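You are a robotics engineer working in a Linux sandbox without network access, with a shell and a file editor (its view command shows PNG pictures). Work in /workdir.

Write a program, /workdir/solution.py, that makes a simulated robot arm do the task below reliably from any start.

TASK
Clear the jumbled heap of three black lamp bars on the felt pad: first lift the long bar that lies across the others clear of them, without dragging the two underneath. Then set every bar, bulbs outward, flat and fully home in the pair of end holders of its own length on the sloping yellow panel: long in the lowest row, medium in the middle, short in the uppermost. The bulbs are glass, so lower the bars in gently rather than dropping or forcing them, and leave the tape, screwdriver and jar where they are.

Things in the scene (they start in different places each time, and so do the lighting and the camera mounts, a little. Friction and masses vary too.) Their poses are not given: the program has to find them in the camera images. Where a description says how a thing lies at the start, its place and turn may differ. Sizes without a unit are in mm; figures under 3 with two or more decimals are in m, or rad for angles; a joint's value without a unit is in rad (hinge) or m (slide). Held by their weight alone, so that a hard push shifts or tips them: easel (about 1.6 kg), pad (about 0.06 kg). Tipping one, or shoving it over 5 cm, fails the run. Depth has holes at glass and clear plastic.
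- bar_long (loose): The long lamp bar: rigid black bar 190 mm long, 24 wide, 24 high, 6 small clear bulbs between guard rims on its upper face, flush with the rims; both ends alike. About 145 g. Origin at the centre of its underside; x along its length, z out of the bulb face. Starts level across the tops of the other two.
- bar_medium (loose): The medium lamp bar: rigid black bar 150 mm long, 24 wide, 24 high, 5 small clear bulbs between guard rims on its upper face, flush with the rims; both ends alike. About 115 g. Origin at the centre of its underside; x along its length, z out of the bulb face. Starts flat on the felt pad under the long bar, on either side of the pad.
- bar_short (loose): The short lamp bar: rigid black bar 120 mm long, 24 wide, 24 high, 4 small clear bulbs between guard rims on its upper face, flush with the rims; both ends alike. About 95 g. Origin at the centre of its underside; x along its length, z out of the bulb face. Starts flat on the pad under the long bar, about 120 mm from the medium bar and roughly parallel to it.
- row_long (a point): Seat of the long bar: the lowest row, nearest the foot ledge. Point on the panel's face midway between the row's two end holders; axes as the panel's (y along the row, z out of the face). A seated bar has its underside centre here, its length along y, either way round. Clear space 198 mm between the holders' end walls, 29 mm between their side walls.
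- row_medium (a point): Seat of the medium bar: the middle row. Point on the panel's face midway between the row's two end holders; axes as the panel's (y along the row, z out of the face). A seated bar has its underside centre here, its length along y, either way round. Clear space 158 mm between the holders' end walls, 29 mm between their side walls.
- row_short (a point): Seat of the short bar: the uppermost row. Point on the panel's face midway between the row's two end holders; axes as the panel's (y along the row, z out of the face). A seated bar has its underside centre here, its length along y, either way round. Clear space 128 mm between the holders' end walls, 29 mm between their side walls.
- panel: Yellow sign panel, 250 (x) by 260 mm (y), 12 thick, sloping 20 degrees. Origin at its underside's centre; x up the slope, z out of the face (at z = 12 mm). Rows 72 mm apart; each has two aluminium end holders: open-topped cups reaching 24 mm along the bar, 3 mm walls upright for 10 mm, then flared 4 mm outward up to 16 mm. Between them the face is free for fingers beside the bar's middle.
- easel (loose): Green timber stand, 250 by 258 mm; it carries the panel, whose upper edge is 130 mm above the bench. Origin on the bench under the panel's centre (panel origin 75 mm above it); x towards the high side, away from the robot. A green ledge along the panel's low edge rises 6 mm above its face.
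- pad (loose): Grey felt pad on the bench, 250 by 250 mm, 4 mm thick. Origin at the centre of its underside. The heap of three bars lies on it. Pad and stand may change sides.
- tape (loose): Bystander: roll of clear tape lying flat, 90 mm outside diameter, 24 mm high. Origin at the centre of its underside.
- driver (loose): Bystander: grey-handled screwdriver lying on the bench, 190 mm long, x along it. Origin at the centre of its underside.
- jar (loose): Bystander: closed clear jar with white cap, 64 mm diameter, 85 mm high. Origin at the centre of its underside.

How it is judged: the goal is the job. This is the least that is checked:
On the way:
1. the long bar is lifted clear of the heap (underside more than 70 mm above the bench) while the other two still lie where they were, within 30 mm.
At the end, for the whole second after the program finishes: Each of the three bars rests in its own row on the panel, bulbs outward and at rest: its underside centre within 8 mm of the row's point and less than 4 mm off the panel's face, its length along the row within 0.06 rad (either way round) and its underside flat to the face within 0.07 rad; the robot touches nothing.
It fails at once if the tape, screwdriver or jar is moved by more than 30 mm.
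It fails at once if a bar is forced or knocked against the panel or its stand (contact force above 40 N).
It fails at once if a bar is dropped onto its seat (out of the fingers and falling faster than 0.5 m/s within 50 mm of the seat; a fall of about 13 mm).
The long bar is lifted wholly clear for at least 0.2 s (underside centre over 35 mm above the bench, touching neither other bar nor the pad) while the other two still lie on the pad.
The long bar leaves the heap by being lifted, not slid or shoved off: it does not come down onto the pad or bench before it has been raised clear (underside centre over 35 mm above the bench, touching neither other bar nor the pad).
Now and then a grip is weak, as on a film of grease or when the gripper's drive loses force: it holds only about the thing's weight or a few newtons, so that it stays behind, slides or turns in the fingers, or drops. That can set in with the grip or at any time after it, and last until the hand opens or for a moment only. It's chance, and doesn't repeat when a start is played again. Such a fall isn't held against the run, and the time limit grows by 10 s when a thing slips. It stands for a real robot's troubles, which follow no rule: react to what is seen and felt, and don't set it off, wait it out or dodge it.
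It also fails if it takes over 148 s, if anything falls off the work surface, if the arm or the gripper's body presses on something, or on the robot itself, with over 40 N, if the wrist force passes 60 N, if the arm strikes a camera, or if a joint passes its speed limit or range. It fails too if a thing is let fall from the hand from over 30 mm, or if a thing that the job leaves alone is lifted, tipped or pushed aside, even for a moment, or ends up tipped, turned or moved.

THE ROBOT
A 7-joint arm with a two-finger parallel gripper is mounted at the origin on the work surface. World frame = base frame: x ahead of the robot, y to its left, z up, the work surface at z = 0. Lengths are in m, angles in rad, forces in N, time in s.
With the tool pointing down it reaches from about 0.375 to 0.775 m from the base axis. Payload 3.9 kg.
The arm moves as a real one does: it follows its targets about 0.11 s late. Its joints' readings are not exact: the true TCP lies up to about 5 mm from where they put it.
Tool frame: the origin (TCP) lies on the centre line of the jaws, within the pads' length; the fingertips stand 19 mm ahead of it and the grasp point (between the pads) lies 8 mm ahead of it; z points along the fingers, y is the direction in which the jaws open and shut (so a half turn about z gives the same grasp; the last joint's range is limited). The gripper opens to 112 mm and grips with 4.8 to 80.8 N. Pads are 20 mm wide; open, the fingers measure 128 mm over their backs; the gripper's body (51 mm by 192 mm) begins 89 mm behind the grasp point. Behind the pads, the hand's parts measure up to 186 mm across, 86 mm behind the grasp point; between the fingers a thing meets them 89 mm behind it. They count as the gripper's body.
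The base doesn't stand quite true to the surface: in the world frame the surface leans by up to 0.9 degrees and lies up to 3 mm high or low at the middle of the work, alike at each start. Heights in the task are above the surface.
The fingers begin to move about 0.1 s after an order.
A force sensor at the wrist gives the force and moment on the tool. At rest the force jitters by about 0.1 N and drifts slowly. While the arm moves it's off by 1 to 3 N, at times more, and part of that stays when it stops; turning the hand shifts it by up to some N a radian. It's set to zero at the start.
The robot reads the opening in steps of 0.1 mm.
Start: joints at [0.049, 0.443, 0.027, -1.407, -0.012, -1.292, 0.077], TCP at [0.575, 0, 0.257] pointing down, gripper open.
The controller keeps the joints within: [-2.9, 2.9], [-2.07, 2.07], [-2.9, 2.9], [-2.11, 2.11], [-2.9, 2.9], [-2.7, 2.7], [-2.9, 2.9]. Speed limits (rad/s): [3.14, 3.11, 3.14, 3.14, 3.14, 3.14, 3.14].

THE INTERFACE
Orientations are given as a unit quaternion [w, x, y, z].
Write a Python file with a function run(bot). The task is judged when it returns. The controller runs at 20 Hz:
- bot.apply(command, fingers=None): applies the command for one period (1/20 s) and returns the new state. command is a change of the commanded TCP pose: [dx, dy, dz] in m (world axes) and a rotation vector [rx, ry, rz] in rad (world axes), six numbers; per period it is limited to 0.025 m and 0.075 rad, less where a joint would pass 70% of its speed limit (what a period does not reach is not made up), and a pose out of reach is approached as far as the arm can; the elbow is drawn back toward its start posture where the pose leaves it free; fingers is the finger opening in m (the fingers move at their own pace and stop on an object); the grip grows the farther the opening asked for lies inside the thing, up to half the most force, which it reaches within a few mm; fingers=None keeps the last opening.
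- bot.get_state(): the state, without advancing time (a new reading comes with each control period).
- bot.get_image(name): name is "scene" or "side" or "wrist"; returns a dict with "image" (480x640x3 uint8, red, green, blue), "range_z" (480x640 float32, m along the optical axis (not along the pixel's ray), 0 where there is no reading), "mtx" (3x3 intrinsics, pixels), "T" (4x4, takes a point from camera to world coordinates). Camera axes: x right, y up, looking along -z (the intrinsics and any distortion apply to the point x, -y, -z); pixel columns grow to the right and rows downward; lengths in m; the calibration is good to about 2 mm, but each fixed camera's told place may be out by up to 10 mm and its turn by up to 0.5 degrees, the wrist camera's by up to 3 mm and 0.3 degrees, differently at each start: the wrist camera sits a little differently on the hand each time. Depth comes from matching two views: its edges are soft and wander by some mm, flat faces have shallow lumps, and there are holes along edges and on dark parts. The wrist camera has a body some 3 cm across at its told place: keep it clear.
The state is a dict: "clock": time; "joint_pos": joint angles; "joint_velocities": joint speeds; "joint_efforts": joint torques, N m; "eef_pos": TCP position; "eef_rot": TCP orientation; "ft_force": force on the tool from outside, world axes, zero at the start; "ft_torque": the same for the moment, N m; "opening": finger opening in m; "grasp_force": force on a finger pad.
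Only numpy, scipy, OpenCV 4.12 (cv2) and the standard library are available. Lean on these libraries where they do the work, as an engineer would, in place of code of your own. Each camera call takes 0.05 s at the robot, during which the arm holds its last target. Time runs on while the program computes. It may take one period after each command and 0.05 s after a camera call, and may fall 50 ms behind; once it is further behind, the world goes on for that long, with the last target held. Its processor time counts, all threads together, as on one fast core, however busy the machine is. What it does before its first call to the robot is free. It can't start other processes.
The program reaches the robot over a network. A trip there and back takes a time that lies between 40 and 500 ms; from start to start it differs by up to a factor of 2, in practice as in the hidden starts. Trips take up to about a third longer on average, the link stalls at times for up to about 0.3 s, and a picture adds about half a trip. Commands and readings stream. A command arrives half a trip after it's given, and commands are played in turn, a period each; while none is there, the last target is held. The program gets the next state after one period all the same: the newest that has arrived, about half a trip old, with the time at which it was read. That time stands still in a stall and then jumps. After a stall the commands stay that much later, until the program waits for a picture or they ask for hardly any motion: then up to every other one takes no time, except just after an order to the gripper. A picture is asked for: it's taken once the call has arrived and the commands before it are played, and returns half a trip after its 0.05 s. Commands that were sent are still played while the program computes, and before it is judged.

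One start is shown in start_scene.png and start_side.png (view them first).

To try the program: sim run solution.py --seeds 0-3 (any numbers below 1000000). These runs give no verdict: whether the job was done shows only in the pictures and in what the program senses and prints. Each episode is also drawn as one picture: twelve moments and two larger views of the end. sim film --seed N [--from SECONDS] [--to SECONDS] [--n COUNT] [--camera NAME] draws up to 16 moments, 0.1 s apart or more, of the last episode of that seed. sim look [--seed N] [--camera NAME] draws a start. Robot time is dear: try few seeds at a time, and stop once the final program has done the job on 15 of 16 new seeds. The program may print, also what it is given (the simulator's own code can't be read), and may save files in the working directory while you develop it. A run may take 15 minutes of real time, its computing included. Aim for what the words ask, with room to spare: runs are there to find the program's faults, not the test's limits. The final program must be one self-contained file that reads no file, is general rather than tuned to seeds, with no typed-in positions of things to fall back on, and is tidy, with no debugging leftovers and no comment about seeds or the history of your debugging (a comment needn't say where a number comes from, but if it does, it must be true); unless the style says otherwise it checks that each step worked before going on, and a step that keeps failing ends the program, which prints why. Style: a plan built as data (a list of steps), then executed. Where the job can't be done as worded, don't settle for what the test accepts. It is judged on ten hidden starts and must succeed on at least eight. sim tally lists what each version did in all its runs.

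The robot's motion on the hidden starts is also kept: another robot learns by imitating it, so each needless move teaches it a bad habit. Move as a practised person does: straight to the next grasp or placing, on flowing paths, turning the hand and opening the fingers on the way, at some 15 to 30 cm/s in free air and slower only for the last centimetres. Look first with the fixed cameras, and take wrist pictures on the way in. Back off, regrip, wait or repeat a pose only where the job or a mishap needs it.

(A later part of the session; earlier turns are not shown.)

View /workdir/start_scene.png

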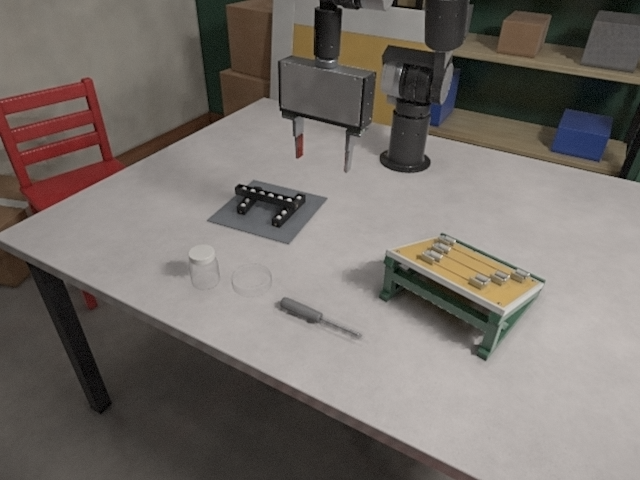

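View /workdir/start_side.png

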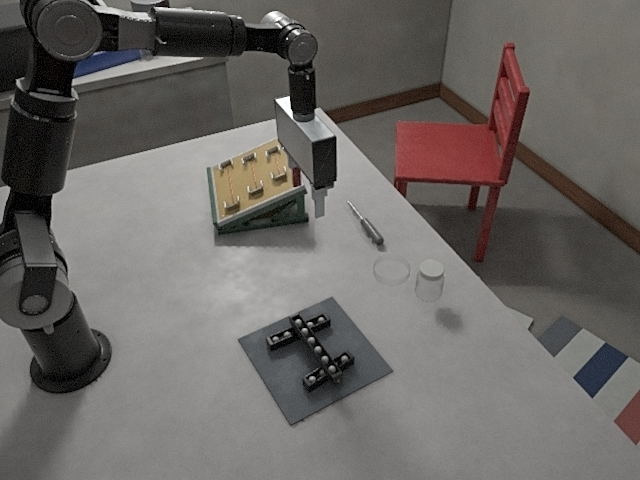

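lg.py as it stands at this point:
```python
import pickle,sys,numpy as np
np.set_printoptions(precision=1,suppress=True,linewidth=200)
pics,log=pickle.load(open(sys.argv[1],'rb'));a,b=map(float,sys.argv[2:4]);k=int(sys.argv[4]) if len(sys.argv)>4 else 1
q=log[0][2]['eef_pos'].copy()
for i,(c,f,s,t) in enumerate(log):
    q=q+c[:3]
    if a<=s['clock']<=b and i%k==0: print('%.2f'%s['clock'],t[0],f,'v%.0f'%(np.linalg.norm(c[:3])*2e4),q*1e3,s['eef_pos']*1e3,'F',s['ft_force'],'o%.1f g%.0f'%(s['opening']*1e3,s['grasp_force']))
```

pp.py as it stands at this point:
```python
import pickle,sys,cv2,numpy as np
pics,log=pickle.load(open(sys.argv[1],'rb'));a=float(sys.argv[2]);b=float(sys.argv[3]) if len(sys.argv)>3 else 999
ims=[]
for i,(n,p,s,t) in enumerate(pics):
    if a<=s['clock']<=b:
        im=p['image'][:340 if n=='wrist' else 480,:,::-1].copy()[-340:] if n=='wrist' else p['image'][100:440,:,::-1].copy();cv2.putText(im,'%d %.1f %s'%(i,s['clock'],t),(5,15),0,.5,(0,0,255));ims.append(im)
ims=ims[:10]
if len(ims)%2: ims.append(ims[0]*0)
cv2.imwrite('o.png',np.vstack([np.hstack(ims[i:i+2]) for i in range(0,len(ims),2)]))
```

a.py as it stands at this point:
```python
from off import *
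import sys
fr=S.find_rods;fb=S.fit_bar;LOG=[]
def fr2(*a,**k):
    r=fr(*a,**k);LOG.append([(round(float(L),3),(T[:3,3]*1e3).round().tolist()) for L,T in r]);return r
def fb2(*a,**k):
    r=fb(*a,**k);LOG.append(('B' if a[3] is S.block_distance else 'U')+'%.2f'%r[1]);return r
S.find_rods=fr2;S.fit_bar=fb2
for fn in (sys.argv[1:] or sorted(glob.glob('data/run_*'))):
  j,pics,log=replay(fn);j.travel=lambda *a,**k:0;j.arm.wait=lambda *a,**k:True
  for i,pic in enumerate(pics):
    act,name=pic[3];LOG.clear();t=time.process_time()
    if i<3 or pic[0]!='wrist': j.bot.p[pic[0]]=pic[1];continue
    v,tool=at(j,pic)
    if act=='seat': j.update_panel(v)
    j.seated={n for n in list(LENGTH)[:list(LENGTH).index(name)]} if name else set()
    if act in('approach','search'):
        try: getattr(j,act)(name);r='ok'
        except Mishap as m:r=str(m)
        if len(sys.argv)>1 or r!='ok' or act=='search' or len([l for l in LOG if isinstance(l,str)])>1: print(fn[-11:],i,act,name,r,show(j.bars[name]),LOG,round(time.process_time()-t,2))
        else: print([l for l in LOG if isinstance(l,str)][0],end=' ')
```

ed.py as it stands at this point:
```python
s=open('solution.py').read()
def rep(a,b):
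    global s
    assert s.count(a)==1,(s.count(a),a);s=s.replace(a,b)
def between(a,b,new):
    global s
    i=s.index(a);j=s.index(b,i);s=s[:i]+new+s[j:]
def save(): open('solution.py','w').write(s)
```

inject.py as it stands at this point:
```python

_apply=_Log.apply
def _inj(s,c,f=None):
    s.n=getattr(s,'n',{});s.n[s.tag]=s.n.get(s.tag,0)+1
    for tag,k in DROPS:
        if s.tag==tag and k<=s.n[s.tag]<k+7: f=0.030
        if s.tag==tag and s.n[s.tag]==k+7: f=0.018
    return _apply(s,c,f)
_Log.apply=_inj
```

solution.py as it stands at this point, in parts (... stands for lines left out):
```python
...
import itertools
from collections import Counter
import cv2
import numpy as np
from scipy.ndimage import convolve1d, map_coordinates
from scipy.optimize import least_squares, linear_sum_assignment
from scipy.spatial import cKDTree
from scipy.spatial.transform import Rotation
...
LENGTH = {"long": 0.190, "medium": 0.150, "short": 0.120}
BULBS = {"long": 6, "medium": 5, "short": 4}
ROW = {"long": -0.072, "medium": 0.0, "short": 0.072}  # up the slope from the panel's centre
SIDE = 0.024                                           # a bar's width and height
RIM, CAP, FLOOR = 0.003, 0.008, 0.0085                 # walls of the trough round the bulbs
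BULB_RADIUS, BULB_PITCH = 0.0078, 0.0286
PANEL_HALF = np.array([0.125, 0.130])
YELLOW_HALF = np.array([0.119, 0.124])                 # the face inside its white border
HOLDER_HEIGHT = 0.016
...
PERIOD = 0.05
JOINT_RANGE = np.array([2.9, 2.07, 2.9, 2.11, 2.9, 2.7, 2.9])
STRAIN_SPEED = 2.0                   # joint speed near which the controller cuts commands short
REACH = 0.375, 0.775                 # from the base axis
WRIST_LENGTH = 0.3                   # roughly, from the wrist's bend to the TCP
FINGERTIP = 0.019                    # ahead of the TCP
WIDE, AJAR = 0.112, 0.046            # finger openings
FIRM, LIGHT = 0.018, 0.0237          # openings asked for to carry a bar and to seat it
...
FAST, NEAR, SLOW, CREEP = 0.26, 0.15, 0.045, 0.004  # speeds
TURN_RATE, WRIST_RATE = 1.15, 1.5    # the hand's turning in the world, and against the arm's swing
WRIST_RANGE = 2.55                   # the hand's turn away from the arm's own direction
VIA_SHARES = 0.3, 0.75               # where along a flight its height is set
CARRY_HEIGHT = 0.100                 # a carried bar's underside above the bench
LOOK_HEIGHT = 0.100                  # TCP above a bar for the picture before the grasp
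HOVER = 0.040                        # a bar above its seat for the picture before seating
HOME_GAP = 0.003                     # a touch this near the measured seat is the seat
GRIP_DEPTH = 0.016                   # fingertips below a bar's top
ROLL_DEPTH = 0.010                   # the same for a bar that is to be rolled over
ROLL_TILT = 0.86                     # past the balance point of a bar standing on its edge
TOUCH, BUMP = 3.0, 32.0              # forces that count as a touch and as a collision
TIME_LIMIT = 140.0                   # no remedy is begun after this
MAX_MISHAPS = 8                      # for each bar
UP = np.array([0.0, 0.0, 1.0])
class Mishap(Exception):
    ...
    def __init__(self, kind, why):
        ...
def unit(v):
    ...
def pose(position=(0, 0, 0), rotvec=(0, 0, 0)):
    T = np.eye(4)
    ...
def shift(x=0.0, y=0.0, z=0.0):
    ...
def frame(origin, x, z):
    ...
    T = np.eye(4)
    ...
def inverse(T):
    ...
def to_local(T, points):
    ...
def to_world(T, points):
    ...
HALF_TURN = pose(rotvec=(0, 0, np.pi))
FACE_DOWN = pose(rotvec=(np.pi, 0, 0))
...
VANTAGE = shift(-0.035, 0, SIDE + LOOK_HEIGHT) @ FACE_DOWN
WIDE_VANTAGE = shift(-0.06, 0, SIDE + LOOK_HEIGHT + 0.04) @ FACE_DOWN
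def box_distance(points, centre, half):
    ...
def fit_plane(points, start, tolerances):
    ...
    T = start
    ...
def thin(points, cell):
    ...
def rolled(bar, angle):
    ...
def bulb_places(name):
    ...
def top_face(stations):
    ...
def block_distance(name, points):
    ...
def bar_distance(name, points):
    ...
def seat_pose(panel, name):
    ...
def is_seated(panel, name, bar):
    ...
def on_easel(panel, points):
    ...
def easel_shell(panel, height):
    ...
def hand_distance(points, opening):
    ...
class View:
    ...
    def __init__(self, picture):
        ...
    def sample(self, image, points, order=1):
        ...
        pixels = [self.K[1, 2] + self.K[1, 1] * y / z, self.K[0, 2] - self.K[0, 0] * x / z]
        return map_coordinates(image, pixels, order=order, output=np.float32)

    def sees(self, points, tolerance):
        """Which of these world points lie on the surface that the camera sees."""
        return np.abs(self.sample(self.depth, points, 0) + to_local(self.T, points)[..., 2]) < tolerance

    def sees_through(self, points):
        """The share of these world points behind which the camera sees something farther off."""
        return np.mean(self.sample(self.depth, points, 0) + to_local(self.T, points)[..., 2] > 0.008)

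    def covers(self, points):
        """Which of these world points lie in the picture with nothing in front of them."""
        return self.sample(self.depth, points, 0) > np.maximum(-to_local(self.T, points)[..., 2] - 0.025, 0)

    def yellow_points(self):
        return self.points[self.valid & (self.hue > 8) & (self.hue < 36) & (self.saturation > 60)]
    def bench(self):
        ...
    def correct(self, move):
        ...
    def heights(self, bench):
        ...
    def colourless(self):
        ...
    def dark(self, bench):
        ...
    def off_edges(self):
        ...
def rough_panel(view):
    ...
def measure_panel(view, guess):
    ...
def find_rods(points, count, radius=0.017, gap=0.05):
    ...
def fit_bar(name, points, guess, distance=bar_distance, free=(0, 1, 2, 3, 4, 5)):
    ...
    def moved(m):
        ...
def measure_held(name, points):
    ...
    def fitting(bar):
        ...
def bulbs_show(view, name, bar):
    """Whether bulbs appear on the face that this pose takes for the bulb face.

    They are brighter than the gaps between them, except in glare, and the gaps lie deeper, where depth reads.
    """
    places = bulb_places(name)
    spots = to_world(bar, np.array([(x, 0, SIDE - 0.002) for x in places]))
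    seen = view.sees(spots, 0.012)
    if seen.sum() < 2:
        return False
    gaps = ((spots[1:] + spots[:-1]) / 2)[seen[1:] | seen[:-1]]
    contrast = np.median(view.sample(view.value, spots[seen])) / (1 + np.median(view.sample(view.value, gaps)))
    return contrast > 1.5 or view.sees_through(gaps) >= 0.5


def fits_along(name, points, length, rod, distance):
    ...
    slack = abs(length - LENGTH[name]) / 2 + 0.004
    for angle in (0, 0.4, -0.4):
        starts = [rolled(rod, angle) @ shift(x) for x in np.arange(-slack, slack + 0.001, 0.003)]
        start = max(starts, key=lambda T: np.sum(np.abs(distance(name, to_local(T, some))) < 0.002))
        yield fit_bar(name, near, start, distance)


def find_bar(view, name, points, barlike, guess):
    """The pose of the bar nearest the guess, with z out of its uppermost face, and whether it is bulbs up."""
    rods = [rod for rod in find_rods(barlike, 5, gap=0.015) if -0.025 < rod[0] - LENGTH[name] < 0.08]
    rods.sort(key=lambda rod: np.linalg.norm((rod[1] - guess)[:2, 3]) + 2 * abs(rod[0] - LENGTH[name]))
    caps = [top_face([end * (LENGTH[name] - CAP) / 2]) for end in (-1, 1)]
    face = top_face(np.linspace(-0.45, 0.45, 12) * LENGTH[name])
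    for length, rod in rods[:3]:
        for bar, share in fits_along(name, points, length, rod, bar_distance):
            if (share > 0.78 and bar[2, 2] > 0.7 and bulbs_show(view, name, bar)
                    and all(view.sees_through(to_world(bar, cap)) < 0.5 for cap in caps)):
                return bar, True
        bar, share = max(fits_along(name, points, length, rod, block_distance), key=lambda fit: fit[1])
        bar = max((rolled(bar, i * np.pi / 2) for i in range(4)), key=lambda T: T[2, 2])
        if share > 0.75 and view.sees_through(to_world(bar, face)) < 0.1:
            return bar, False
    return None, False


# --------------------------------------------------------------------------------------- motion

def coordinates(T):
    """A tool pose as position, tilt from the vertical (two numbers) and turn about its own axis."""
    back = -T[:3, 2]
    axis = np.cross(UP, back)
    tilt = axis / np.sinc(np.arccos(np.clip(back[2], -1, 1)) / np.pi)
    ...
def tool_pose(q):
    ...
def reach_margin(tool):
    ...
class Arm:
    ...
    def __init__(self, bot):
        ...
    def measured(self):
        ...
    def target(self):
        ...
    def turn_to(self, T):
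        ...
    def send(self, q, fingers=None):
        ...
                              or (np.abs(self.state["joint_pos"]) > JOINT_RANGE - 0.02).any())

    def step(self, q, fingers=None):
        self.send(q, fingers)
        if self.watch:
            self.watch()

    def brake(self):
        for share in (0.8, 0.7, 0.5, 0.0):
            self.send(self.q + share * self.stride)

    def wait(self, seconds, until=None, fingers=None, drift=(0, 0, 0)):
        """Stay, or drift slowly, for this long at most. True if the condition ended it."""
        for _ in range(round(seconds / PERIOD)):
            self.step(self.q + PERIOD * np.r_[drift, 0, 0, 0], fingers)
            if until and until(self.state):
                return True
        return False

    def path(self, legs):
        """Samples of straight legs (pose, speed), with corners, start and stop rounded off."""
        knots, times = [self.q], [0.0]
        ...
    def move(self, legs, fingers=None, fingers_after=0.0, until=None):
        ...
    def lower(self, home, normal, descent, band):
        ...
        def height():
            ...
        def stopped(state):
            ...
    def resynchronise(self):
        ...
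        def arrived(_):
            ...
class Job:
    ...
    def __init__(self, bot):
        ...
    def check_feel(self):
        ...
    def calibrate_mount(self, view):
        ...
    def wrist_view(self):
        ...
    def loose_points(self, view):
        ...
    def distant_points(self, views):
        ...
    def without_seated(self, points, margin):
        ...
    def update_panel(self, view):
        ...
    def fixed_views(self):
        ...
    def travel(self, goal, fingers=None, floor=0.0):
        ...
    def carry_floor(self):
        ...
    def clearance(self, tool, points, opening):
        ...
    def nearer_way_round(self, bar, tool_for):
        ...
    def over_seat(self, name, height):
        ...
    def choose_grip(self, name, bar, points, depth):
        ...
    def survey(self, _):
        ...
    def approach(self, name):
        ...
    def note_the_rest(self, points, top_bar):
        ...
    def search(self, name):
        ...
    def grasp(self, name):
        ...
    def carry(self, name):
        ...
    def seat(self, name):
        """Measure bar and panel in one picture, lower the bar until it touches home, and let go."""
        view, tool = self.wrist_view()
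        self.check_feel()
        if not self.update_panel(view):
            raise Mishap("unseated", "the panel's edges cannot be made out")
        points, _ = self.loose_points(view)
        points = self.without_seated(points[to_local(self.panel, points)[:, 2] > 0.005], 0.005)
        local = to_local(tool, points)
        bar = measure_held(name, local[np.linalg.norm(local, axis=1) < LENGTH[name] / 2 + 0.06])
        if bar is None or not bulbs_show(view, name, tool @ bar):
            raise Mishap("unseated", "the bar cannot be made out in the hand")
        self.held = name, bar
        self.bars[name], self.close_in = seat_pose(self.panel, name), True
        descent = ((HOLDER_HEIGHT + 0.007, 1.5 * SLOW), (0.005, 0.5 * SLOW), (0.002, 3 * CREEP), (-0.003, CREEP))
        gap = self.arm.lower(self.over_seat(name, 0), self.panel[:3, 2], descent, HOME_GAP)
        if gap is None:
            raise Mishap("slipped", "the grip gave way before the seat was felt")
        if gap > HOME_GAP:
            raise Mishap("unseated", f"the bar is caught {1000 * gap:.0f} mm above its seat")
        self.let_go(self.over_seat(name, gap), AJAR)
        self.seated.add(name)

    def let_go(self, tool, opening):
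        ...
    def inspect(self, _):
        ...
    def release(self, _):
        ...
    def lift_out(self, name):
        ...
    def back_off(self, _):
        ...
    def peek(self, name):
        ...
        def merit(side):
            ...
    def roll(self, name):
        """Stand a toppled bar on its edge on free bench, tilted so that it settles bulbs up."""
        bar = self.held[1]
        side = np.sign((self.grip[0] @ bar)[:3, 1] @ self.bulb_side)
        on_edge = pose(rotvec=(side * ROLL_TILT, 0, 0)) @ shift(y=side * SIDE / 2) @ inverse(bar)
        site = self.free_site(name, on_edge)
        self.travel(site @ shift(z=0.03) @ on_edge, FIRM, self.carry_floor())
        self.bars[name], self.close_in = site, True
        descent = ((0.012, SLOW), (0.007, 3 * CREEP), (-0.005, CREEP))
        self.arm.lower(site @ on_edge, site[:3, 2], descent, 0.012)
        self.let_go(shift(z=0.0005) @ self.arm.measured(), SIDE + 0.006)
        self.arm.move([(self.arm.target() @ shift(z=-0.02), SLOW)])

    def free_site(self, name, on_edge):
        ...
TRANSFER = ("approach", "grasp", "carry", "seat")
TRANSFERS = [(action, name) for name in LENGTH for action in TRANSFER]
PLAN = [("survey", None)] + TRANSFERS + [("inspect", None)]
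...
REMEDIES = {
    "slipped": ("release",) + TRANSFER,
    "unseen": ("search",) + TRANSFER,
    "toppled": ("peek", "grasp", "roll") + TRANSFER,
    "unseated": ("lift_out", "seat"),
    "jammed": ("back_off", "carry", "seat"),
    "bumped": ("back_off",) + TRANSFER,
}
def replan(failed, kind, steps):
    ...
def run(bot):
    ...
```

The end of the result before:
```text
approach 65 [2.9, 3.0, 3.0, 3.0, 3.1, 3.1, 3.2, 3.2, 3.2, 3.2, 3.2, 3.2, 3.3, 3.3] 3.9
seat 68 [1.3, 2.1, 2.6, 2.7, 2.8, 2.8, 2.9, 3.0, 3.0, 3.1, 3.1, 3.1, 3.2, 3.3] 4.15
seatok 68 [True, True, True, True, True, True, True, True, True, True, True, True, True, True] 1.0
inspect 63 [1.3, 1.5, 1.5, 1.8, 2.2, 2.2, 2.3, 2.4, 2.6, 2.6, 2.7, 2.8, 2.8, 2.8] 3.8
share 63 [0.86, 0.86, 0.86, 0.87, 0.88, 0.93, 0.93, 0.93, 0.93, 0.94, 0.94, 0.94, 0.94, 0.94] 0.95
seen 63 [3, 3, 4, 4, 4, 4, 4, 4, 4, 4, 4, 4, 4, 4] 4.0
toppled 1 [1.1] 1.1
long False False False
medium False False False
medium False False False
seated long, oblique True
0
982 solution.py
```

```bash
cd /workdir; rm data/run_9[2-4]*; (cat solution.py tail.py inject.py; echo "DROPS=[(('carry','long'),9),(('carry','medium'),24),(('seat','short'),10)]") | sed 's/if s.tag==tag and s.n\[s.tag\]==k+7: f=0.018/if s.tag==tag and s.n[s.tag]==k+7 and f is None: f=0.018/' > devd.py; sim run devd.py --seeds 21-23 | grep -v 'held\|picture'
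```

```text
seed 21: stopped at 89.61 s: the force at the wrist passed 60 N (89.61 s, 0.45 s of it while the program computed)
  peaks (forces smoothed over 0.04 s; joint_speed as a share of its limit): {'wrist_N': 60.14, 'joint_speed': 0.37}
  printed:
    8.2 s, carry long: the bar fell on the way
       22.1 seat long F 10.9 grip med 10
    31.5 s, carry medium: the bar fell on the way
    35.5 s, approach medium: the bar is not where it was expected
    38.7 s, approach medium: the bar is not where it was expected
    42.0 s, approach medium: the bar is not where it was expected
    45.2 s, approach medium: the bar is not where it was expected
    49.7 s, approach medium: the bar is not where it was expected
    54.2 s, approach medium: the bar is not where it was expected
    57.5 s, approach medium: the bar is not where it was expected
       70.3 seat medium F 11.8 grip med 10
    74.3 s, approach short: the bar is not where it was expected
       85.7 seat short F 11.9 grip med 37
    85.9 s, seat short: the bar is caught 14 mm above its seat
       89.2 seat short F 39.5 grip med 23
    89.4 s, seat short: the hand met something
       89.4 back_off short F 53.1 
    data/run_248044.pkl
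seed 22: stopped at 48.76 s: the force at the wrist passed 60 N (48.76 s, 0.55 s of it while the program computed)
  peaks (forces smoothed over 0.04 s; joint_speed as a share of its limit): {'wrist_N': 60.66, 'joint_speed': 0.69}
  printed:
    7.4 s, carry long: the bar fell on the way
       19.3 seat long F 12.6 grip med 10
    26.8 s, carry medium: the bar fell on the way
       39.2 seat medium F 10.5 grip med 39
       48.6 seat short F 38.1 grip med 16
    data/run_221482.pkl
seed 23: stopped at 48.32 s: the force at the wrist passed 60 N (48.32 s, 0.3 s of it while the program computed)
  peaks (forces smoothed over 0.04 s; joint_speed as a share of its limit): {'wrist_N': 60.47, 'joint_speed': 0.63}
  printed:
    6.8 s, carry long: the bar fell on the way
       19.0 seat long F 10.8 grip med 10
    26.7 s, carry medium: the bar fell on the way
       38.0 seat medium F 12.4 grip med 10
       47.9 seat short F 1.5 grip med 13
    48.1 s, seat short: the bar slipped out of the fingers
       48.1 release short F 45.1 
    data/run_221472.pkl
3 run
```

```bash
cd /workdir; python3 lg.py data/run_221482.pkl 47.2 49 1; python3 lg.py data/run_221472.pkl 46.8 49 1;  python3 lg.py data/run_248044.pkl 84.4 90 2; python3 pp.py data/run_248044.pkl 31 40; OMP_NUM_THREADS=1 python3 a.py data/run_248044.pkl | cut -c1-360; sim film --seed 22 --from 47.4 --to 48.7 --n 8 --camera wrist
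```

View /workdir/o.png

```text
47.23 seat None v15 [ 626.3 -200.4  163.3] [ 627.1 -199.6  169.9] F [ 0.1 -0.4 -0.7] o23.8 g40
47.28 seat None v27 [ 626.8 -200.4  162.1] [ 627.1 -199.5  169.9] F [ 0.2  0.2 -0.6] o23.8 g40
47.33 seat None v41 [ 627.5 -200.3  160.2] [ 626.9 -199.9  169.5] F [ 0.7  0.1 -0.7] o23.8 g40
47.38 seat 0.0237 v52 [ 628.5 -200.1  157.7] [ 626.7 -200.   168.9] F [ 0.2  0.3 -0.6] o23.8 g40
47.43 seat 0.0237 v59 [ 629.6 -200.   155. ] [ 626.5 -199.8  168.2] F [ 0.1  0.1 -0.7] o23.8 g40
47.48 seat 0.0237 v59 [ 630.6 -199.9  152.2] [ 626.5 -199.5  167.7] F [ 0.4 -0.  -0.9] o23.8 g40
47.53 seat 0.0237 v53 [ 631.6 -199.7  149.7] [ 626.3 -199.2  167.1] F [ 0.5  0.  -0.7] o23.8 g40
47.58 seat 0.03 v45 [ 632.4 -199.6  147.7] [ 626.  -198.9  166.2] F [ 0.6 -0.3 -0.6] o23.8 g40
47.63 seat 0.03 v36 [ 633.  -199.5  146. ] [ 625.5 -198.6  164.7] F [-0.4 -0.  -0.6] o23.8 g40
47.68 seat 0.03 v29 [ 633.5 -199.4  144.6] [ 626.  -198.2  163.4] F [ 0.5 -0.6 -0.7] o23.8 g40
47.73 seat 0.03 v25 [ 633.9 -199.3  143.4] [ 627.  -197.7  162. ] F [ 0.   0.  -0.4] o23.8 g40
47.78 seat 0.03 v23 [ 634.3 -199.2  142.3] [ 628.  -197.9  160.2] F [ 0.3 -0.1 -0.7] o23.8 g40
47.83 seat 0.03 v22 [ 634.7 -199.1  141.3] [ 629.3 -198.   158. ] F [ 0.2 -0.4 -0.5] o23.9 g13
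47.88 seat 0.03 v23 [ 635.  -199.1  140.2] [ 630.5 -197.8  155.3] F [ 0.2  0.3 -0.9] o23.9 g10
47.93 seat 0.0237 v23 [ 635.4 -199.   139.2] [ 631.7 -197.5  152.6] F [ 0.5  0.5 -0.8] o23.9 g10
47.98 seat 0.0237 v22 [ 635.8 -198.9  138.1] [ 632.6 -197.2  150.1] F [ 0.9 -0.1 -0.5] o24.8 g0
48.03 seat 0.0237 v22 [ 636.1 -198.8  137. ] [ 633.5 -197.   148.2] F [ 1.1 -0.2  0.1] o28.0 g0
48.08 seat 0.0237 v23 [ 636.5 -198.7  136. ] [ 634.2 -196.9  146.7] F [ 0.1 -0.1  0.3] o29.4 g0
48.13 seat 0.0237 v23 [ 636.9 -198.6  134.9] [ 634.6 -196.9  145.5] F [ 0.  -0.2 -0. ] o29.8 g0
48.18 seat 0.0237 v22 [ 637.2 -198.6  133.9] [ 634.6 -197.   144.5] F [ 0.2 -0.3  0. ] o29.9 g0
48.23 seat 0.0237 v22 [ 637.6 -198.5  132.8] [ 634.5 -197.2  143.6] F [ 0.3 -0.2  0.1] o30.0 g0
48.28 seat 0.0237 v21 [ 637.9 -198.4  131.8] [ 634.3 -197.4  142.6] F [ 0.1 -0.   0.3] o30.0 g0
48.33 seat 0.0237 v19 [ 638.2 -198.3  130.9] [ 634.2 -197.6  141.6] F [-0.2  0.9  2.4] o29.1 g2
48.38 seat 0.0237 v17 [ 638.5 -198.3  130.1] [ 636.  -197.8  141.5] F [0.7 0.7 5.9] o25.9 g3
48.43 seat 0.0237 v15 [ 638.8 -198.2  129.4] [ 636.9 -197.9  141.1] F [0.6 0.3 5.5] o24.5 g2
48.48 seat 0.0237 v13 [ 639.  -198.2  128.8] [ 637.1 -198.   140.3] F [-4.7  2.2 19.1] o24.0 g10
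48.53 seat 0.0237 v11 [ 639.2 -198.1  128.3] [ 637.4 -198.   140.1] F [-12.5   4.3  27.7] o23.9 g15
48.58 seat 0.0237 v10 [ 639.3 -198.1  127.8] [ 637.5 -198.   140. ] F [-16.5   5.4  33.9] o23.9 g18
46.80 seat 0.0237 v51 [499.1 242.8 170.5] [497.4 242.9 178.1] F [-0.3 -0.7 -0.8] o23.7 g40
46.84 seat 0.0237 v57 [500.1 242.7 167.8] [497.3 243.  178. ] F [-0.5 -0.4 -0.5] o23.7 g40
46.89 seat 0.0237 v55 [501.  242.5 165.2] [497.3 242.9 178. ] F [-0.6 -0.7 -0.4] o23.7 g40
46.94 seat 0.0237 v48 [501.8 242.4 162.9] [497.5 242.7 177.8] F [-0.5 -0.7 -0.4] o23.7 g40
47.00 seat 0.03 v39 [502.5 242.3 161.1] [497.9 242.6 177.3] F [-0.3 -0.8 -0. ] o23.7 g40
47.04 seat 0.03 v32 [503.  242.3 159.6] [498.1 243.  176.5] F [-0.5 -0.7 -0.5] o23.7 g40
47.10 seat 0.03 v26 [503.4 242.2 158.4] [498.7 243.4 174.6] F [-1.1 -0.6 -0.7] o23.7 g40
47.14 seat 0.03 v23 [503.8 242.2 157.3] [499.2 243.4 172.8] F [-1.2 -0.4 -0.5] o23.7 g40
47.19 seat 0.03 v23 [504.2 242.1 156.2] [500.  243.  170.2] F [-0.3 -0.4 -1.1] o23.9 g16
47.24 seat 0.03 v22 [504.5 242.1 155.1] [500.7 242.7 167.6] F [-0.2 -0.6 -1.4] o23.9 g10
47.29 seat 0.03 v23 [504.9 242.  154.1] [501.3 242.4 165. ] F [-0.6 -0.7 -0.9] o23.9 g10
47.34 seat 0.0237 v22 [505.3 242.  153. ] [501.9 242.3 162.8] F [-0.8 -0.7 -0.2] o24.4 g0
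47.39 seat 0.0237 v22 [505.6 242.  152. ] [502.5 242.3 161. ] F [-0.7 -0.6 -0.1] o27.6 g0
47.44 seat 0.0237 v23 [506.  241.9 150.9] [503.1 242.4 159.6] F [-0.2 -0.5  0.3] o29.1 g0
47.49 seat 0.0237 v22 [506.4 241.9 149.8] [503.5 242.6 158.5] F [-0.8 -0.3  0.1] o29.7 g0
47.54 seat 0.0237 v22 [506.7 241.8 148.8] [503.9 242.8 157.5] F [-0.5 -0.4  0.1] o29.9 g0
47.60 seat 0.0237 v22 [507.1 241.8 147.7] [504.2 243.1 156.5] F [-0.5 -0.5  0.2] o30.0 g0
47.64 seat 0.0237 v21 [507.5 241.8 146.7] [504.4 243.3 155.7] F [-0.5 -0.5  0.3] o30.0 g0
47.69 seat 0.0237 v20 [507.8 241.7 145.8] [504.7 243.4 154.8] F [-0.4 -0.4  0.1] o29.6 g0
47.75 seat 0.0237 v18 [508.1 241.7 144.9] [505.3 242.9 153.7] F [-0.6 -0.5  0.6] o25.9 g0
47.80 seat 0.0237 v16 [508.4 241.7 144.2] [506.  242.1 152.7] F [-0.6 -0.1  0.3] o24.4 g0
47.84 seat 0.0237 v14 [508.6 241.6 143.5] [506.5 241.5 151.8] F [-0.4 -0.6  0. ] o24.0 g0
47.89 seat 0.0237 v12 [508.8 241.6 143. ] [507.  241.2 150.7] F [-0.8 -0.9  0.2] o23.8 g0
47.95 seat None v10 [508.9 241.6 142.5] [507.3 241.2 149.3] F [-1.1 -0.4  0.8] o23.7 g1
47.99 seat None v7 [509.  241.6 142.2] [507.6 241.3 148.5] F [-3.6 -1.7  9.6] o23.7 g5
48.04 seat None v3 [509.1 241.6 142. ] [508.2 241.2 148.2] F [-11.6  -0.5  24.2] o23.8 g13
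48.10 seat None v0 [509.1 241.6 142. ] [508.4 241.2 148. ] F [-16.4  -1.2  32.9] o23.8 g18
48.15 release 0.046 v0 [509.1 241.6 142. ] [508.5 241.1 147.9] F [-20.7  -1.7  40. ] o23.9 g21
84.42 seat 0.0237 v68 [570.7 348.7 168.2] [565.  335.  176.7] F [ 0.1 -0.5 -1. ] o24.5 g39
84.53 seat 0.03 v65 [573. 354. 165.] [565.2 334.9 176.7] F [ 0.2 -0.3 -1.3] o24.5 g39
84.63 seat 0.03 v51 [575.  358.3 162.1] [566.3 335.5 176.7] F [-0.5 -0.5 -0.7] o24.5 g39
84.72 seat 0.03 v33 [576.4 360.6 159.6] [568.4 337.1 175.8] F [ 0.1 -1.  -0.5] o24.5 g39
84.83 seat 0.0237 v23 [577.3 361.1 157.3] [570.7 342.7 173.1] F [ 0.7  0.1 -1.4] o24.6 g37
84.93 seat 0.0237 v22 [578.  361.  155.2] [572.5 349.1 168.9] F [-0.5 -0.2 -1.5] o24.8 g18
85.03 seat 0.0237 v23 [578.8 360.9 153.1] [574.3 353.8 165.5] F [-0.1 -0.3  0.1] o29.1 g1
85.13 seat 0.0237 v22 [579.5 360.7 150.9] [576.1 357.7 162.7] F [ 0.3 -0.3  0.2] o29.9 g0
85.22 seat 0.0237 v23 [580.2 360.6 148.8] [577.  360.1 160.3] F [ 0.1 -0.2  0.2] o30.0 g0
85.33 seat 0.0237 v22 [580.9 360.5 146.7] [576.9 360.9 157.7] F [-0.  -0.2  0.1] o27.3 g0
85.43 seat 0.0237 v19 [581.6 360.4 144.8] [576.6 361.4 155.8] F [-0.9 -0.5  0.2] o24.1 g0
85.53 seat 0.0237 v15 [582.1 360.3 143.3] [577.7 362.5 154.8] F [-5.3  0.2  9.3] o23.9 g10
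85.63 seat 0.0237 v12 [582.5 360.2 142.1] [578.7 363.  153.6] F [-6.1  0.3  9.9] o23.9 g10
85.73 seat None v8 [582.8 360.2 141.2] [579.7 363.2 151.9] F [-6.3  0.7 10.4] o23.9 g11
85.83 seat None v3 [583.  360.1 140.9] [580.6 363.4 150.1] F [-6.6  0.5 10.5] o23.9 g11
85.93 lift_out 0.018 v2 [582.9 360.1 140.9] [581.5 363.6 148.5] F [-6.5  0.6 10.8] o23.9 g11
86.03 lift_out 0.018 v20 [582.5 360.2 142.2] [582.1 363.7 147.2] F [-6.9  0.7 10.6] o24.0 g11
86.12 lift_out 0.018 v54 [581.  360.5 146.5] [582.7 363.8 146.2] F [-6.4  0.5 10.8] o24.0 g11
86.23 lift_out 0.018 v82 [578.5 360.9 153.7] [583.  363.8 145.3] F [-7.4  0.3 11.2] o24.0 g11
86.33 lift_out 0.018 v89 [575.7 361.4 162.1] [583.2 363.8 145.1] F [-8.   0.2 12.3] o24.0 g12
86.43 lift_out 0.018 v76 [573.  361.9 169.7] [583.2 363.9 145.1] F [-8.1 -0.1 12.5] o23.8 g41
86.53 lift_out 0.018 v45 [571.3 362.2 174.7] [583.2 363.9 145.1] F [-7.7 -1.  12.2] o23.8 g42
86.63 lift_out 0.018 v14 [570.6 362.3 176.7] [582.9 363.8 145.5] F [ 1.2  1.5 -0.2] o23.8 g40
86.73 lift_out 0.018 v1 [570.5 362.3 177. ] [580.3 361.2 149.6] F [ 0.3  0.2 -1.6] o23.8 g40
87.54 seat None v6 [570.7 362.4 176.7] [570.8 362.1 177.4] F [ 0.2 -0.3 -0.9] o23.8 g40
87.64 seat None v27 [571.5 363.  174.8] [570.8 362.2 177.5] F [ 0.1 -0.2 -1.1] o23.8 g40
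87.74 seat 0.0237 v53 [573.3 364.5 170.8] [570.8 362.2 177.5] F [ 0.1 -0.3 -1. ] o23.8 g40
87.84 seat 0.0237 v66 [575.7 366.4 165.2] [570.8 362.2 177.5] F [ 0.2 -0.1 -1.1] o23.8 g40
87.93 seat 0.0237 v64 [578.2 368.4 159.5] [570.8 362.2 177.5] F [ 0.2 -0.1 -0.9] o23.8 g40
88.03 seat 0.0237 v50 [580.3 369.8 154.7] [571.  362.3 177.8] F [ 0.4 -0.4 -1. ] o23.8 g40
88.13 seat 0.0237 v33 [581.7 370.4 151.3] [572.1 363.4 179.1] F [-0.1 -0.6 -0.4] o23.8 g40
88.24 seat 0.0237 v24 [582.5 370.4 149. ] [574.7 365.  176.8] F [ 0.1  0.1 -0.3] o23.9 g23
88.33 seat 0.0237 v22 [583.2 370.3 146.8] [576.5 366.5 170.1] F [-0.4 -0.5 -1.3] o24.0 g11
88.44 seat 0.0237 v22 [584.  370.2 144.7] [578.6 368.6 161.5] F [-0.2 -0.7 -0.8] o24.0 g11
88.53 seat 0.0237 v23 [584.7 370.  142.6] [580.3 369.8 155.8] F [-0.  -0.2 -1. ] o24.0 g11
88.64 seat 0.0237 v23 [585.4 369.9 140.5] [581.4 370.5 151.5] F [ 0.2 -0.1 -1.2] o24.0 g11
88.73 seat 0.0237 v22 [586.2 369.8 138.4] [581.4 370.4 149.4] F [ 0.1 -0.1 -1.1] o24.0 g11
88.83 seat 0.0237 v19 [586.8 369.7 136.5] [581.7 370.8 147.8] F [ 0.2 -0.5 -1.2] o24.0 g11
88.94 seat 0.0237 v14 [587.3 369.6 135.1] [582.7 372.2 146.1] F [-0.4 -1.2  1.8] o24.0 g11
89.04 seat 0.0237 v11 [587.7 369.5 134. ] [583.3 372.4 144.7] F [-9.8 -1.1 16.4] o24.0 g20
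89.14 seat 0.0237 v7 [587.9 369.5 133.2] [583.5 372.4 144.3] F [-12.7  -2.   24.8] o23.9 g30
89.24 seat None v5 [588.1 369.4 132.7] [583.9 372.4 144.1] F [-23.8  -2.6  40.1] o23.9 g42
89.34 seat None v2 [588.2 369.4 132.5] [585.1 372.5 144. ] F [-22.8  -3.7  43.4] o23.9 g44
_248044.pkl 3 approach long ok [ 503.4 -333.    20.9   -2.3    0.1 -137.4] [[(0.191, [504.0, -333.0, 20.0]), (0.08, [492.0, -414.0, -5.0]), (0.047, [521.0, -265.0, -3.0]), (0.063, [423.0, -362.0, -4.0]), (0.046, [570.0, -325.0, -4.0])], 'U0.94', [(0.154, [461.0, -393.0, -4.0]), (0.123, [545.0, -295.0, -3.0])]] 0.07
_248044.pkl 6 search long ok [ 510.5 -345.6   18.1    0.     0.8 -143.8] [[(0.196, [510.0, -346.0, 18.0]), (0.159, [455.0, -396.0, -3.0]), (0.124, [540.0, -300.0, -1.0]), (0.079, [483.0, -332.0, -5.0])]] 0.06
_248044.pkl 7 approach long ok [ 514.3 -342.    20.6    3.1    0.1 -143.7] [[(0.188, [515.0, -341.0, 19.0]), (0.075, [493.0, -416.0, -6.0]), (0.067, [528.0, -273.0, -4.0]), (0.057, [420.0, -366.0, -4.0]), (0.039, [574.0, -332.0, -4.0])], 'U0.92'] 0.07
_248044.pkl 9 approach medium ok [ 460.2 -393.8   -3.4   -3.1   -1.   146.2] [[(0.122, [546.0, -295.0, -4.0]), (0.152, [462.0, -394.0, -4.0])], 'U0.94'] 0.07
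_248044.pkl 12 search medium ok [ 497.6 -242.9    8.     0.    -1.3  126. ] [[(0.257, [498.0, -243.0, 8.0]), (0.19, [792.0, 110.0, -6.0]), (0.094, [492.0, -281.0, 11.0]), (0.067, [465.0, 201.0, 18.0])]] 0.06
_248044.pkl 13 approach medium the bar is not where it was expected [ 497.6 -242.9    8.     0.    -1.3  126. ] [[(0.247, [506.0, -247.0, 2.0]), (0.056, [487.0, -245.0, 19.0]), (0.025, [428.0, -137.0, -3.0])]] 0.03
_248044.pkl 16 search medium ok [ 505.6 -247.9    4.6    0.    -2.5  127.8] [[(0.247, [506.0, -248.0, 5.0]), (0.06, [727.0, -206.0, 54.0]), (0.035, [497.0, -254.0, 23.0]), (0.024, [430.0, -137.0, -3.0])]] 0.05
_248044.pkl 17 approach medium the bar is not where it was expected [ 505.6 -247.9    4.6    0.    -2.5  127.8] [[(0.246, [506.0, -248.0, 3.0]), (0.05, [488.0, -247.0, 20.0]), (0.026, [427.0, -137.0, -3.0])]] 0.03
_248044.pkl 20 search medium ok [ 505.1 -247.     4.8    0.    -2.4  127.3] [[(0.245, [505.0, -247.0, 5.0]), (0.055, [726.0, -206.0, 54.0]), (0.044, [491.0, -250.0, 21.0]), (0.027, [427.0, -138.0, -3.0])]] 0.06
_248044.pkl 21 approach medium the bar is not where it was expected [ 505.1 -247.     4.8    0.    -2.4  127.3] [[(0.258, [504.0, -244.0, 2.0]), (0.056, [487.0, -244.0, 19.0]), (0.025, [422.0, -134.0, -3.0])]] 0.03
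_248044.pkl 24 search medium ok [ 506.2 -249.1    4.7    0.    -2.5  128. ] [[(0.248, [506.0, -249.0, 5.0]), (0.058, [727.0, -207.0, 54.0]), (0.04, [493.0, -253.0, 22.0]), (0.025, [429.0, -137.0, -3.0])]] 0.05
_248044.pkl 25 approach medium ok [ 534.4 -284.6   -1.9   -1.4   -1.5  129.2] [[(0.227, [511.0, -255.0, 2.0]), (0.036, [433.0, -144.0, -3.0]), (0.057, [491.0, -249.0, 18.0])], 'U0.90'] 0.07
picture: /workdir/pics/part_1_22.png
```

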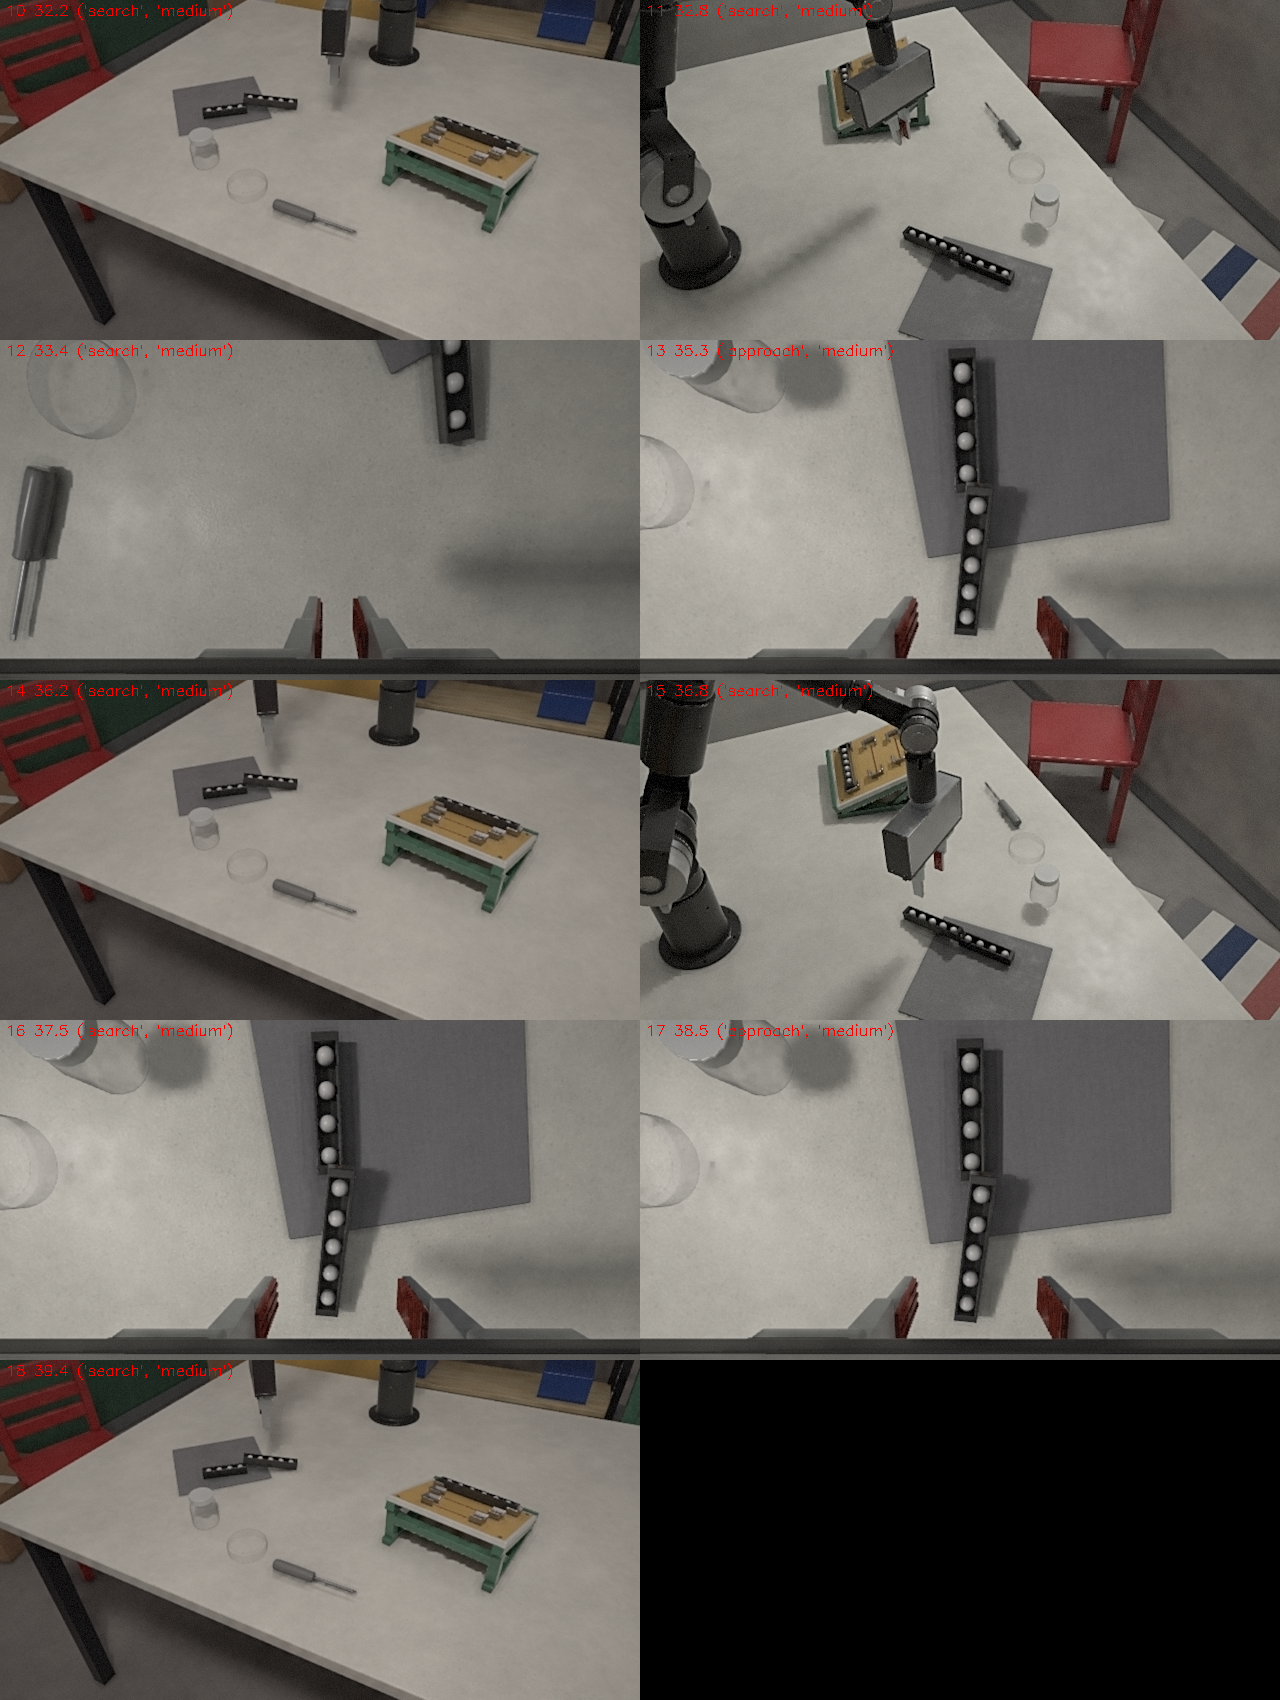

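```bash
cd /workdir; python3 - <<'E'
from ed import *
between("    def sees_through(","    def covers(",'''    def beyond(self, points):
        """How far behind each of these world points the seen surface lies; NaN where there is no reading."""
        read = self.sample(self.valid.view(np.uint8), points, 0) > 0
        return np.where(read, self.sample(self.depth, points, 0) + to_local(self.T, points)[..., 2], np.nan)

    def refutes(self, points):
        """The share of these world points at which the camera sees a surface, but elsewhere."""
        return np.mean(np.abs(self.beyond(points)) > 0.007)

''')
rep("view.sees_through(gaps) >= 0.5","np.mean(view.beyond(gaps) > 0.008) >= 0.5")
between("def find_bar(","# --------------------------------------------------------------------------------------- motion",'''def likely_rods(name, points, guess):
    """The rods that may be this bar, likeliest first. Both ends of an overlong rod are tried on their own."""
    rods = []
    for length, rod in find_rods(points, 5, gap=0.015):
        excess = length - LENGTH[name]
        if excess < 0.05:
            rods.append((length, rod))
        if excess > 0.02:
            x, y, _ = to_local(rod, points).T
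            for end in (-1, 1):
                rods += find_rods(points[(np.abs(y) < 0.04) & (end * x > excess - length / 2 + 0.02)], 1, gap=0.015)
    rods = [rod for rod in rods if -0.03 < rod[0] - LENGTH[name] < 0.05]
    return sorted(rods, key=lambda rod: np.linalg.norm((rod[1] - guess)[:2, 3]) + 2 * abs(rod[0] - LENGTH[name]))


def find_bar(view, name, points, barlike, guess):
    """The pose of the bar nearest the guess, with z out of its uppermost face, and whether it is bulbs up."""
    marks = [top_face([end * (LENGTH[name] - CAP) / 2]) for end in (-1, 1)]
    marks += [np.array([(x + dx, 0, SIDE) for dx in (-0.002, 0, 0.002)]) for x in bulb_places(name)]
    face = top_face(np.linspace(-0.45, 0.45, 12) * LENGTH[name])
    for length, rod in likely_rods(name, barlike, guess)[:4]:
        for bar, share in fits_along(name, points, length, rod, bar_distance):
            if (share > 0.78 and bar[2, 2] > 0.7 and bulbs_show(view, name, bar)
                    and all(view.refutes(to_world(bar, mark)) < 0.5 for mark in marks)):
                return bar, True
        bar, share = max(fits_along(name, points, length, rod, block_distance), key=lambda fit: fit[1])
        bar = max((rolled(bar, i * np.pi / 2) for i in range(4)), key=lambda T: T[2, 2])
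        if share > 0.75 and view.refutes(to_world(bar, face)) < 0.1:
            return bar, False
    return None, False


''')
between("    def brake(self","    def wait(",'''    def brake(self):
        """Stop: a slow arm at once, back where it was last seen, and a fast one smoothly."""
        seen = coordinates(self.measured())
        if np.linalg.norm(self.stride[:3]) < SLOW * PERIOD and np.linalg.norm(seen - self.q) < 0.025:
            self.send(seen)
        else:
            for share in (0.8, 0.7, 0.5, 0.0):
                self.send(self.q + share * self.stride)

''')
rep('''        descent = ((HOLDER_HEIGHT + 0.007, 1.5 * SLOW), (0.005, 0.5 * SLOW), (0.002, 3 * CREEP), (-0.003, CREEP))
        gap = self.arm.lower(self.over_seat(name, 0), self.panel[:3, 2], descent, HOME_GAP)''','''        gap = self.arm.lower(self.over_seat(name, 0), self.panel[:3, 2], SEAT_DESCENT, HOME_GAP)''')
rep('''        descent = ((0.012, SLOW), (0.007, 3 * CREEP), (-0.005, CREEP))
''','')
rep("site[:3, 2], descent, 0.012)","site[:3, 2], ROLL_DESCENT, 0.012)")
rep('''
UP = np''','''
# Ways down, as (height, speed). A bar goes slowly through its holders' mouths: this is also where
# the fingertips would come down on it, had it just fallen out of them.
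SEAT_DESCENT = ((0.024, 0.07), (0.018, 0.03), (0.012, 0.008), (0.003, 0.018), (-0.003, CREEP))
ROLL_DESCENT = ((0.012, SLOW), (0.007, 0.012), (-0.005, CREEP))

UP = np''')
save()
E
OMP_NUM_THREADS=1 python3 a.py data/run_248044.pkl data/run_9925539.pkl data/run_2214*| grep approach | sed 's/\[\[(.*)\]\]*,/../' | cut -c1-200;  OMP_NUM_THREADS=1 python3 a.py data/run_1?????.pkl data/run_?????.pkl | awk '{print $3,$5}' | sort | uniq -c; OMP_NUM_THREADS=1 python3 b.py
```

```text
_248044.pkl 3 approach long ok [ 503.4 -333.    20.9   -2.3    0.1 -137.4] .. 'U0.94', [(0.154, [461.0, -393.0, -4.0]), (0.123, [545.0, -295.0, -3.0])]] 0.07
_248044.pkl 7 approach long ok [ 514.3 -342.    20.6    3.1    0.1 -143.7] .. 'U0.92'] 0.06
_248044.pkl 9 approach medium ok [ 460.2 -393.8   -3.4   -3.1   -1.   146.2] .. 'U0.94'] 0.06
_248044.pkl 13 approach medium ok [ 465.2 -198.9   10.2   -2.3   10.4  120.9] .. 'U0.94'] 0.08
_248044.pkl 17 approach medium ok [ 464.4 -199.1   10.1    3.1   10.4  121.3] .. 'U0.95'] 0.07
_248044.pkl 21 approach medium ok [ 465.5 -198.5   10.3   -2.8   10.3  120.7] .. 'U0.95'] 0.07
_248044.pkl 25 approach medium ok [ 465.5 -198.5   10.1   -2.6   10.4  120.5] .. 'U0.93'] 0.07
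9925539.pkl 3 approach long ok [584.1 -85.1  24.   -0.6  -0.9 114.4] .. 'U0.95', [(0.155, [589.0, -151.0, -2.0]), (0.12, [565.0, -26.0, 0.0])]] 0.06
9925539.pkl 7 approach long the bar is not where it was expected [438.4  14.6   6.2   0.   -0.3 130.6] [[(0.021, [620.0, -19.0, 1.0])]] 0.02
9925539.pkl 11 approach long the bar does not lie bulbs up [428.7  36.1   2.4   0.2   1.  130.4] .. 'U0.54', 'U0.57', 'U0.58', 'B0.88', 'B0.89', 'B0.89', 'U0.60', 'U0.58', 'U0.56', 'B0.94', 'B0.96', '
9925539.pkl 13 approach long the bar is not where it was expected [428.7  36.1   2.4   0.2   1.  130.4] [[(0.106, [557.0, -35.0, -1.0]), (0.049, [535.0, -147.0, -2.0]), (0.063, [337.0, -160.0, -5.0]),
9925539.pkl 15 approach medium ok [ 590.4 -152.3   -1.2    2.8   -0.8 -179.2] .. 'U0.95'] 0.06
9925539.pkl 20 approach medium the bar does not lie bulbs up [479.2 219.8  78.6 -23.9  -1.1 -90.1] .. 'U0.66', 'U0.87', 'U0.61', 'B0.95', 'B0.96', 'B0.97'] 0.2
9925539.pkl 22 approach medium the bar is not where it was expected [479.2 219.8  78.6 -23.9  -1.1 -90.1] [[]] 0.01
9925539.pkl 24 approach medium the bar is not where it was expected [479.2 219.8  78.6 -23.9  -1.1 -90.1] [[]] 0.01
9925539.pkl 26 approach short ok [ 564.6  -31.6    1.1   -1.2   -0.6 -168. ] .. 'U0.96'] 0.05
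_221472.pkl 3 approach long ok [ 543.8 -186.3   24.2   -3.3   -0.2 -140.9] .. 'U0.94', [(0.153, [569.0, -132.0, -1.0]), (0.122, [505.0, -237.0, -1.0])]] 0.08
_221472.pkl 7 approach long ok [ 547.  -187.5   23.9    3.5   -0.2 -140.6] .. 'U0.94'] 0.05
_221472.pkl 9 approach medium ok [ 567.5 -132.1    0.9   -2.1   -1.1  138.1] .. 'U0.95'] 0.05
_221472.pkl 13 approach medium ok [498.7  22.8   2.   -2.4   0.2 119.4] .. 'U0.94'] 0.05
_221472.pkl 15 approach short ok [ 504.1 -236.2    0.    -2.9   -1.2  149.7] .. 'U0.96'] 0.04
_221482.pkl 3 approach long ok [564.1 149.6  26.2   2.3  -0.6 102. ] .. 'U0.95', [(0.155, [555.0, 210.0, 1.0]), (0.123, [593.0, 96.0, 1.0])]] 0.08
_221482.pkl 7 approach long ok [556.3 146.8  26.4   2.4  -0.4  98.1] .. 'U0.96'] 0.06
_221482.pkl 9 approach medium ok [ 553.7  211.     3.    -4.    -0.4 -164.2] .. 'U0.94'] 0.05
_221482.pkl 13 approach medium ok [ 579.4   -6.4   -4.3   -6.8   -0.2 -157.2] .. 'U0.94'] 0.07
_221482.pkl 15 approach short ok [ 591.9   96.8    1.1   -4.5   -0.5 -166.2] .. 'U0.94'] 0.04
     30 approach ok
      2 approach the
approach 56 [2.9, 3.0, 3.0, 3.0, 3.1, 3.1, 3.2, 3.2, 3.2, 3.3, 3.3, 3.3, 3.3, 3.3] 3.9
seat 49 [1.3, 2.1, 2.6, 2.7, 2.8, 3.0, 3.0, 3.1, 3.2, 3.3, 3.3, 3.3, 3.3, 3.3] 4.0
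seatok 49 [True, True, True, True, True, True, True, True, True, True, True, True, True, True] 1.0
inspect 42 [1.3, 1.5, 1.5, 1.8, 2.2, 2.2, 2.4, 2.6, 2.6, 2.7, 2.8, 2.8, 3.1, 3.1] 3.7
share 42 [0.86, 0.86, 0.86, 0.88, 0.93, 0.94, 0.94, 0.94, 0.94, 0.94, 0.94, 0.94, 0.95, 0.95] 0.95
seen 42 [3, 4, 4, 4, 4, 4, 4, 4, 4, 4, 4, 4, 4, 4] 4.0
toppled 1 [1.1] 1.1
```

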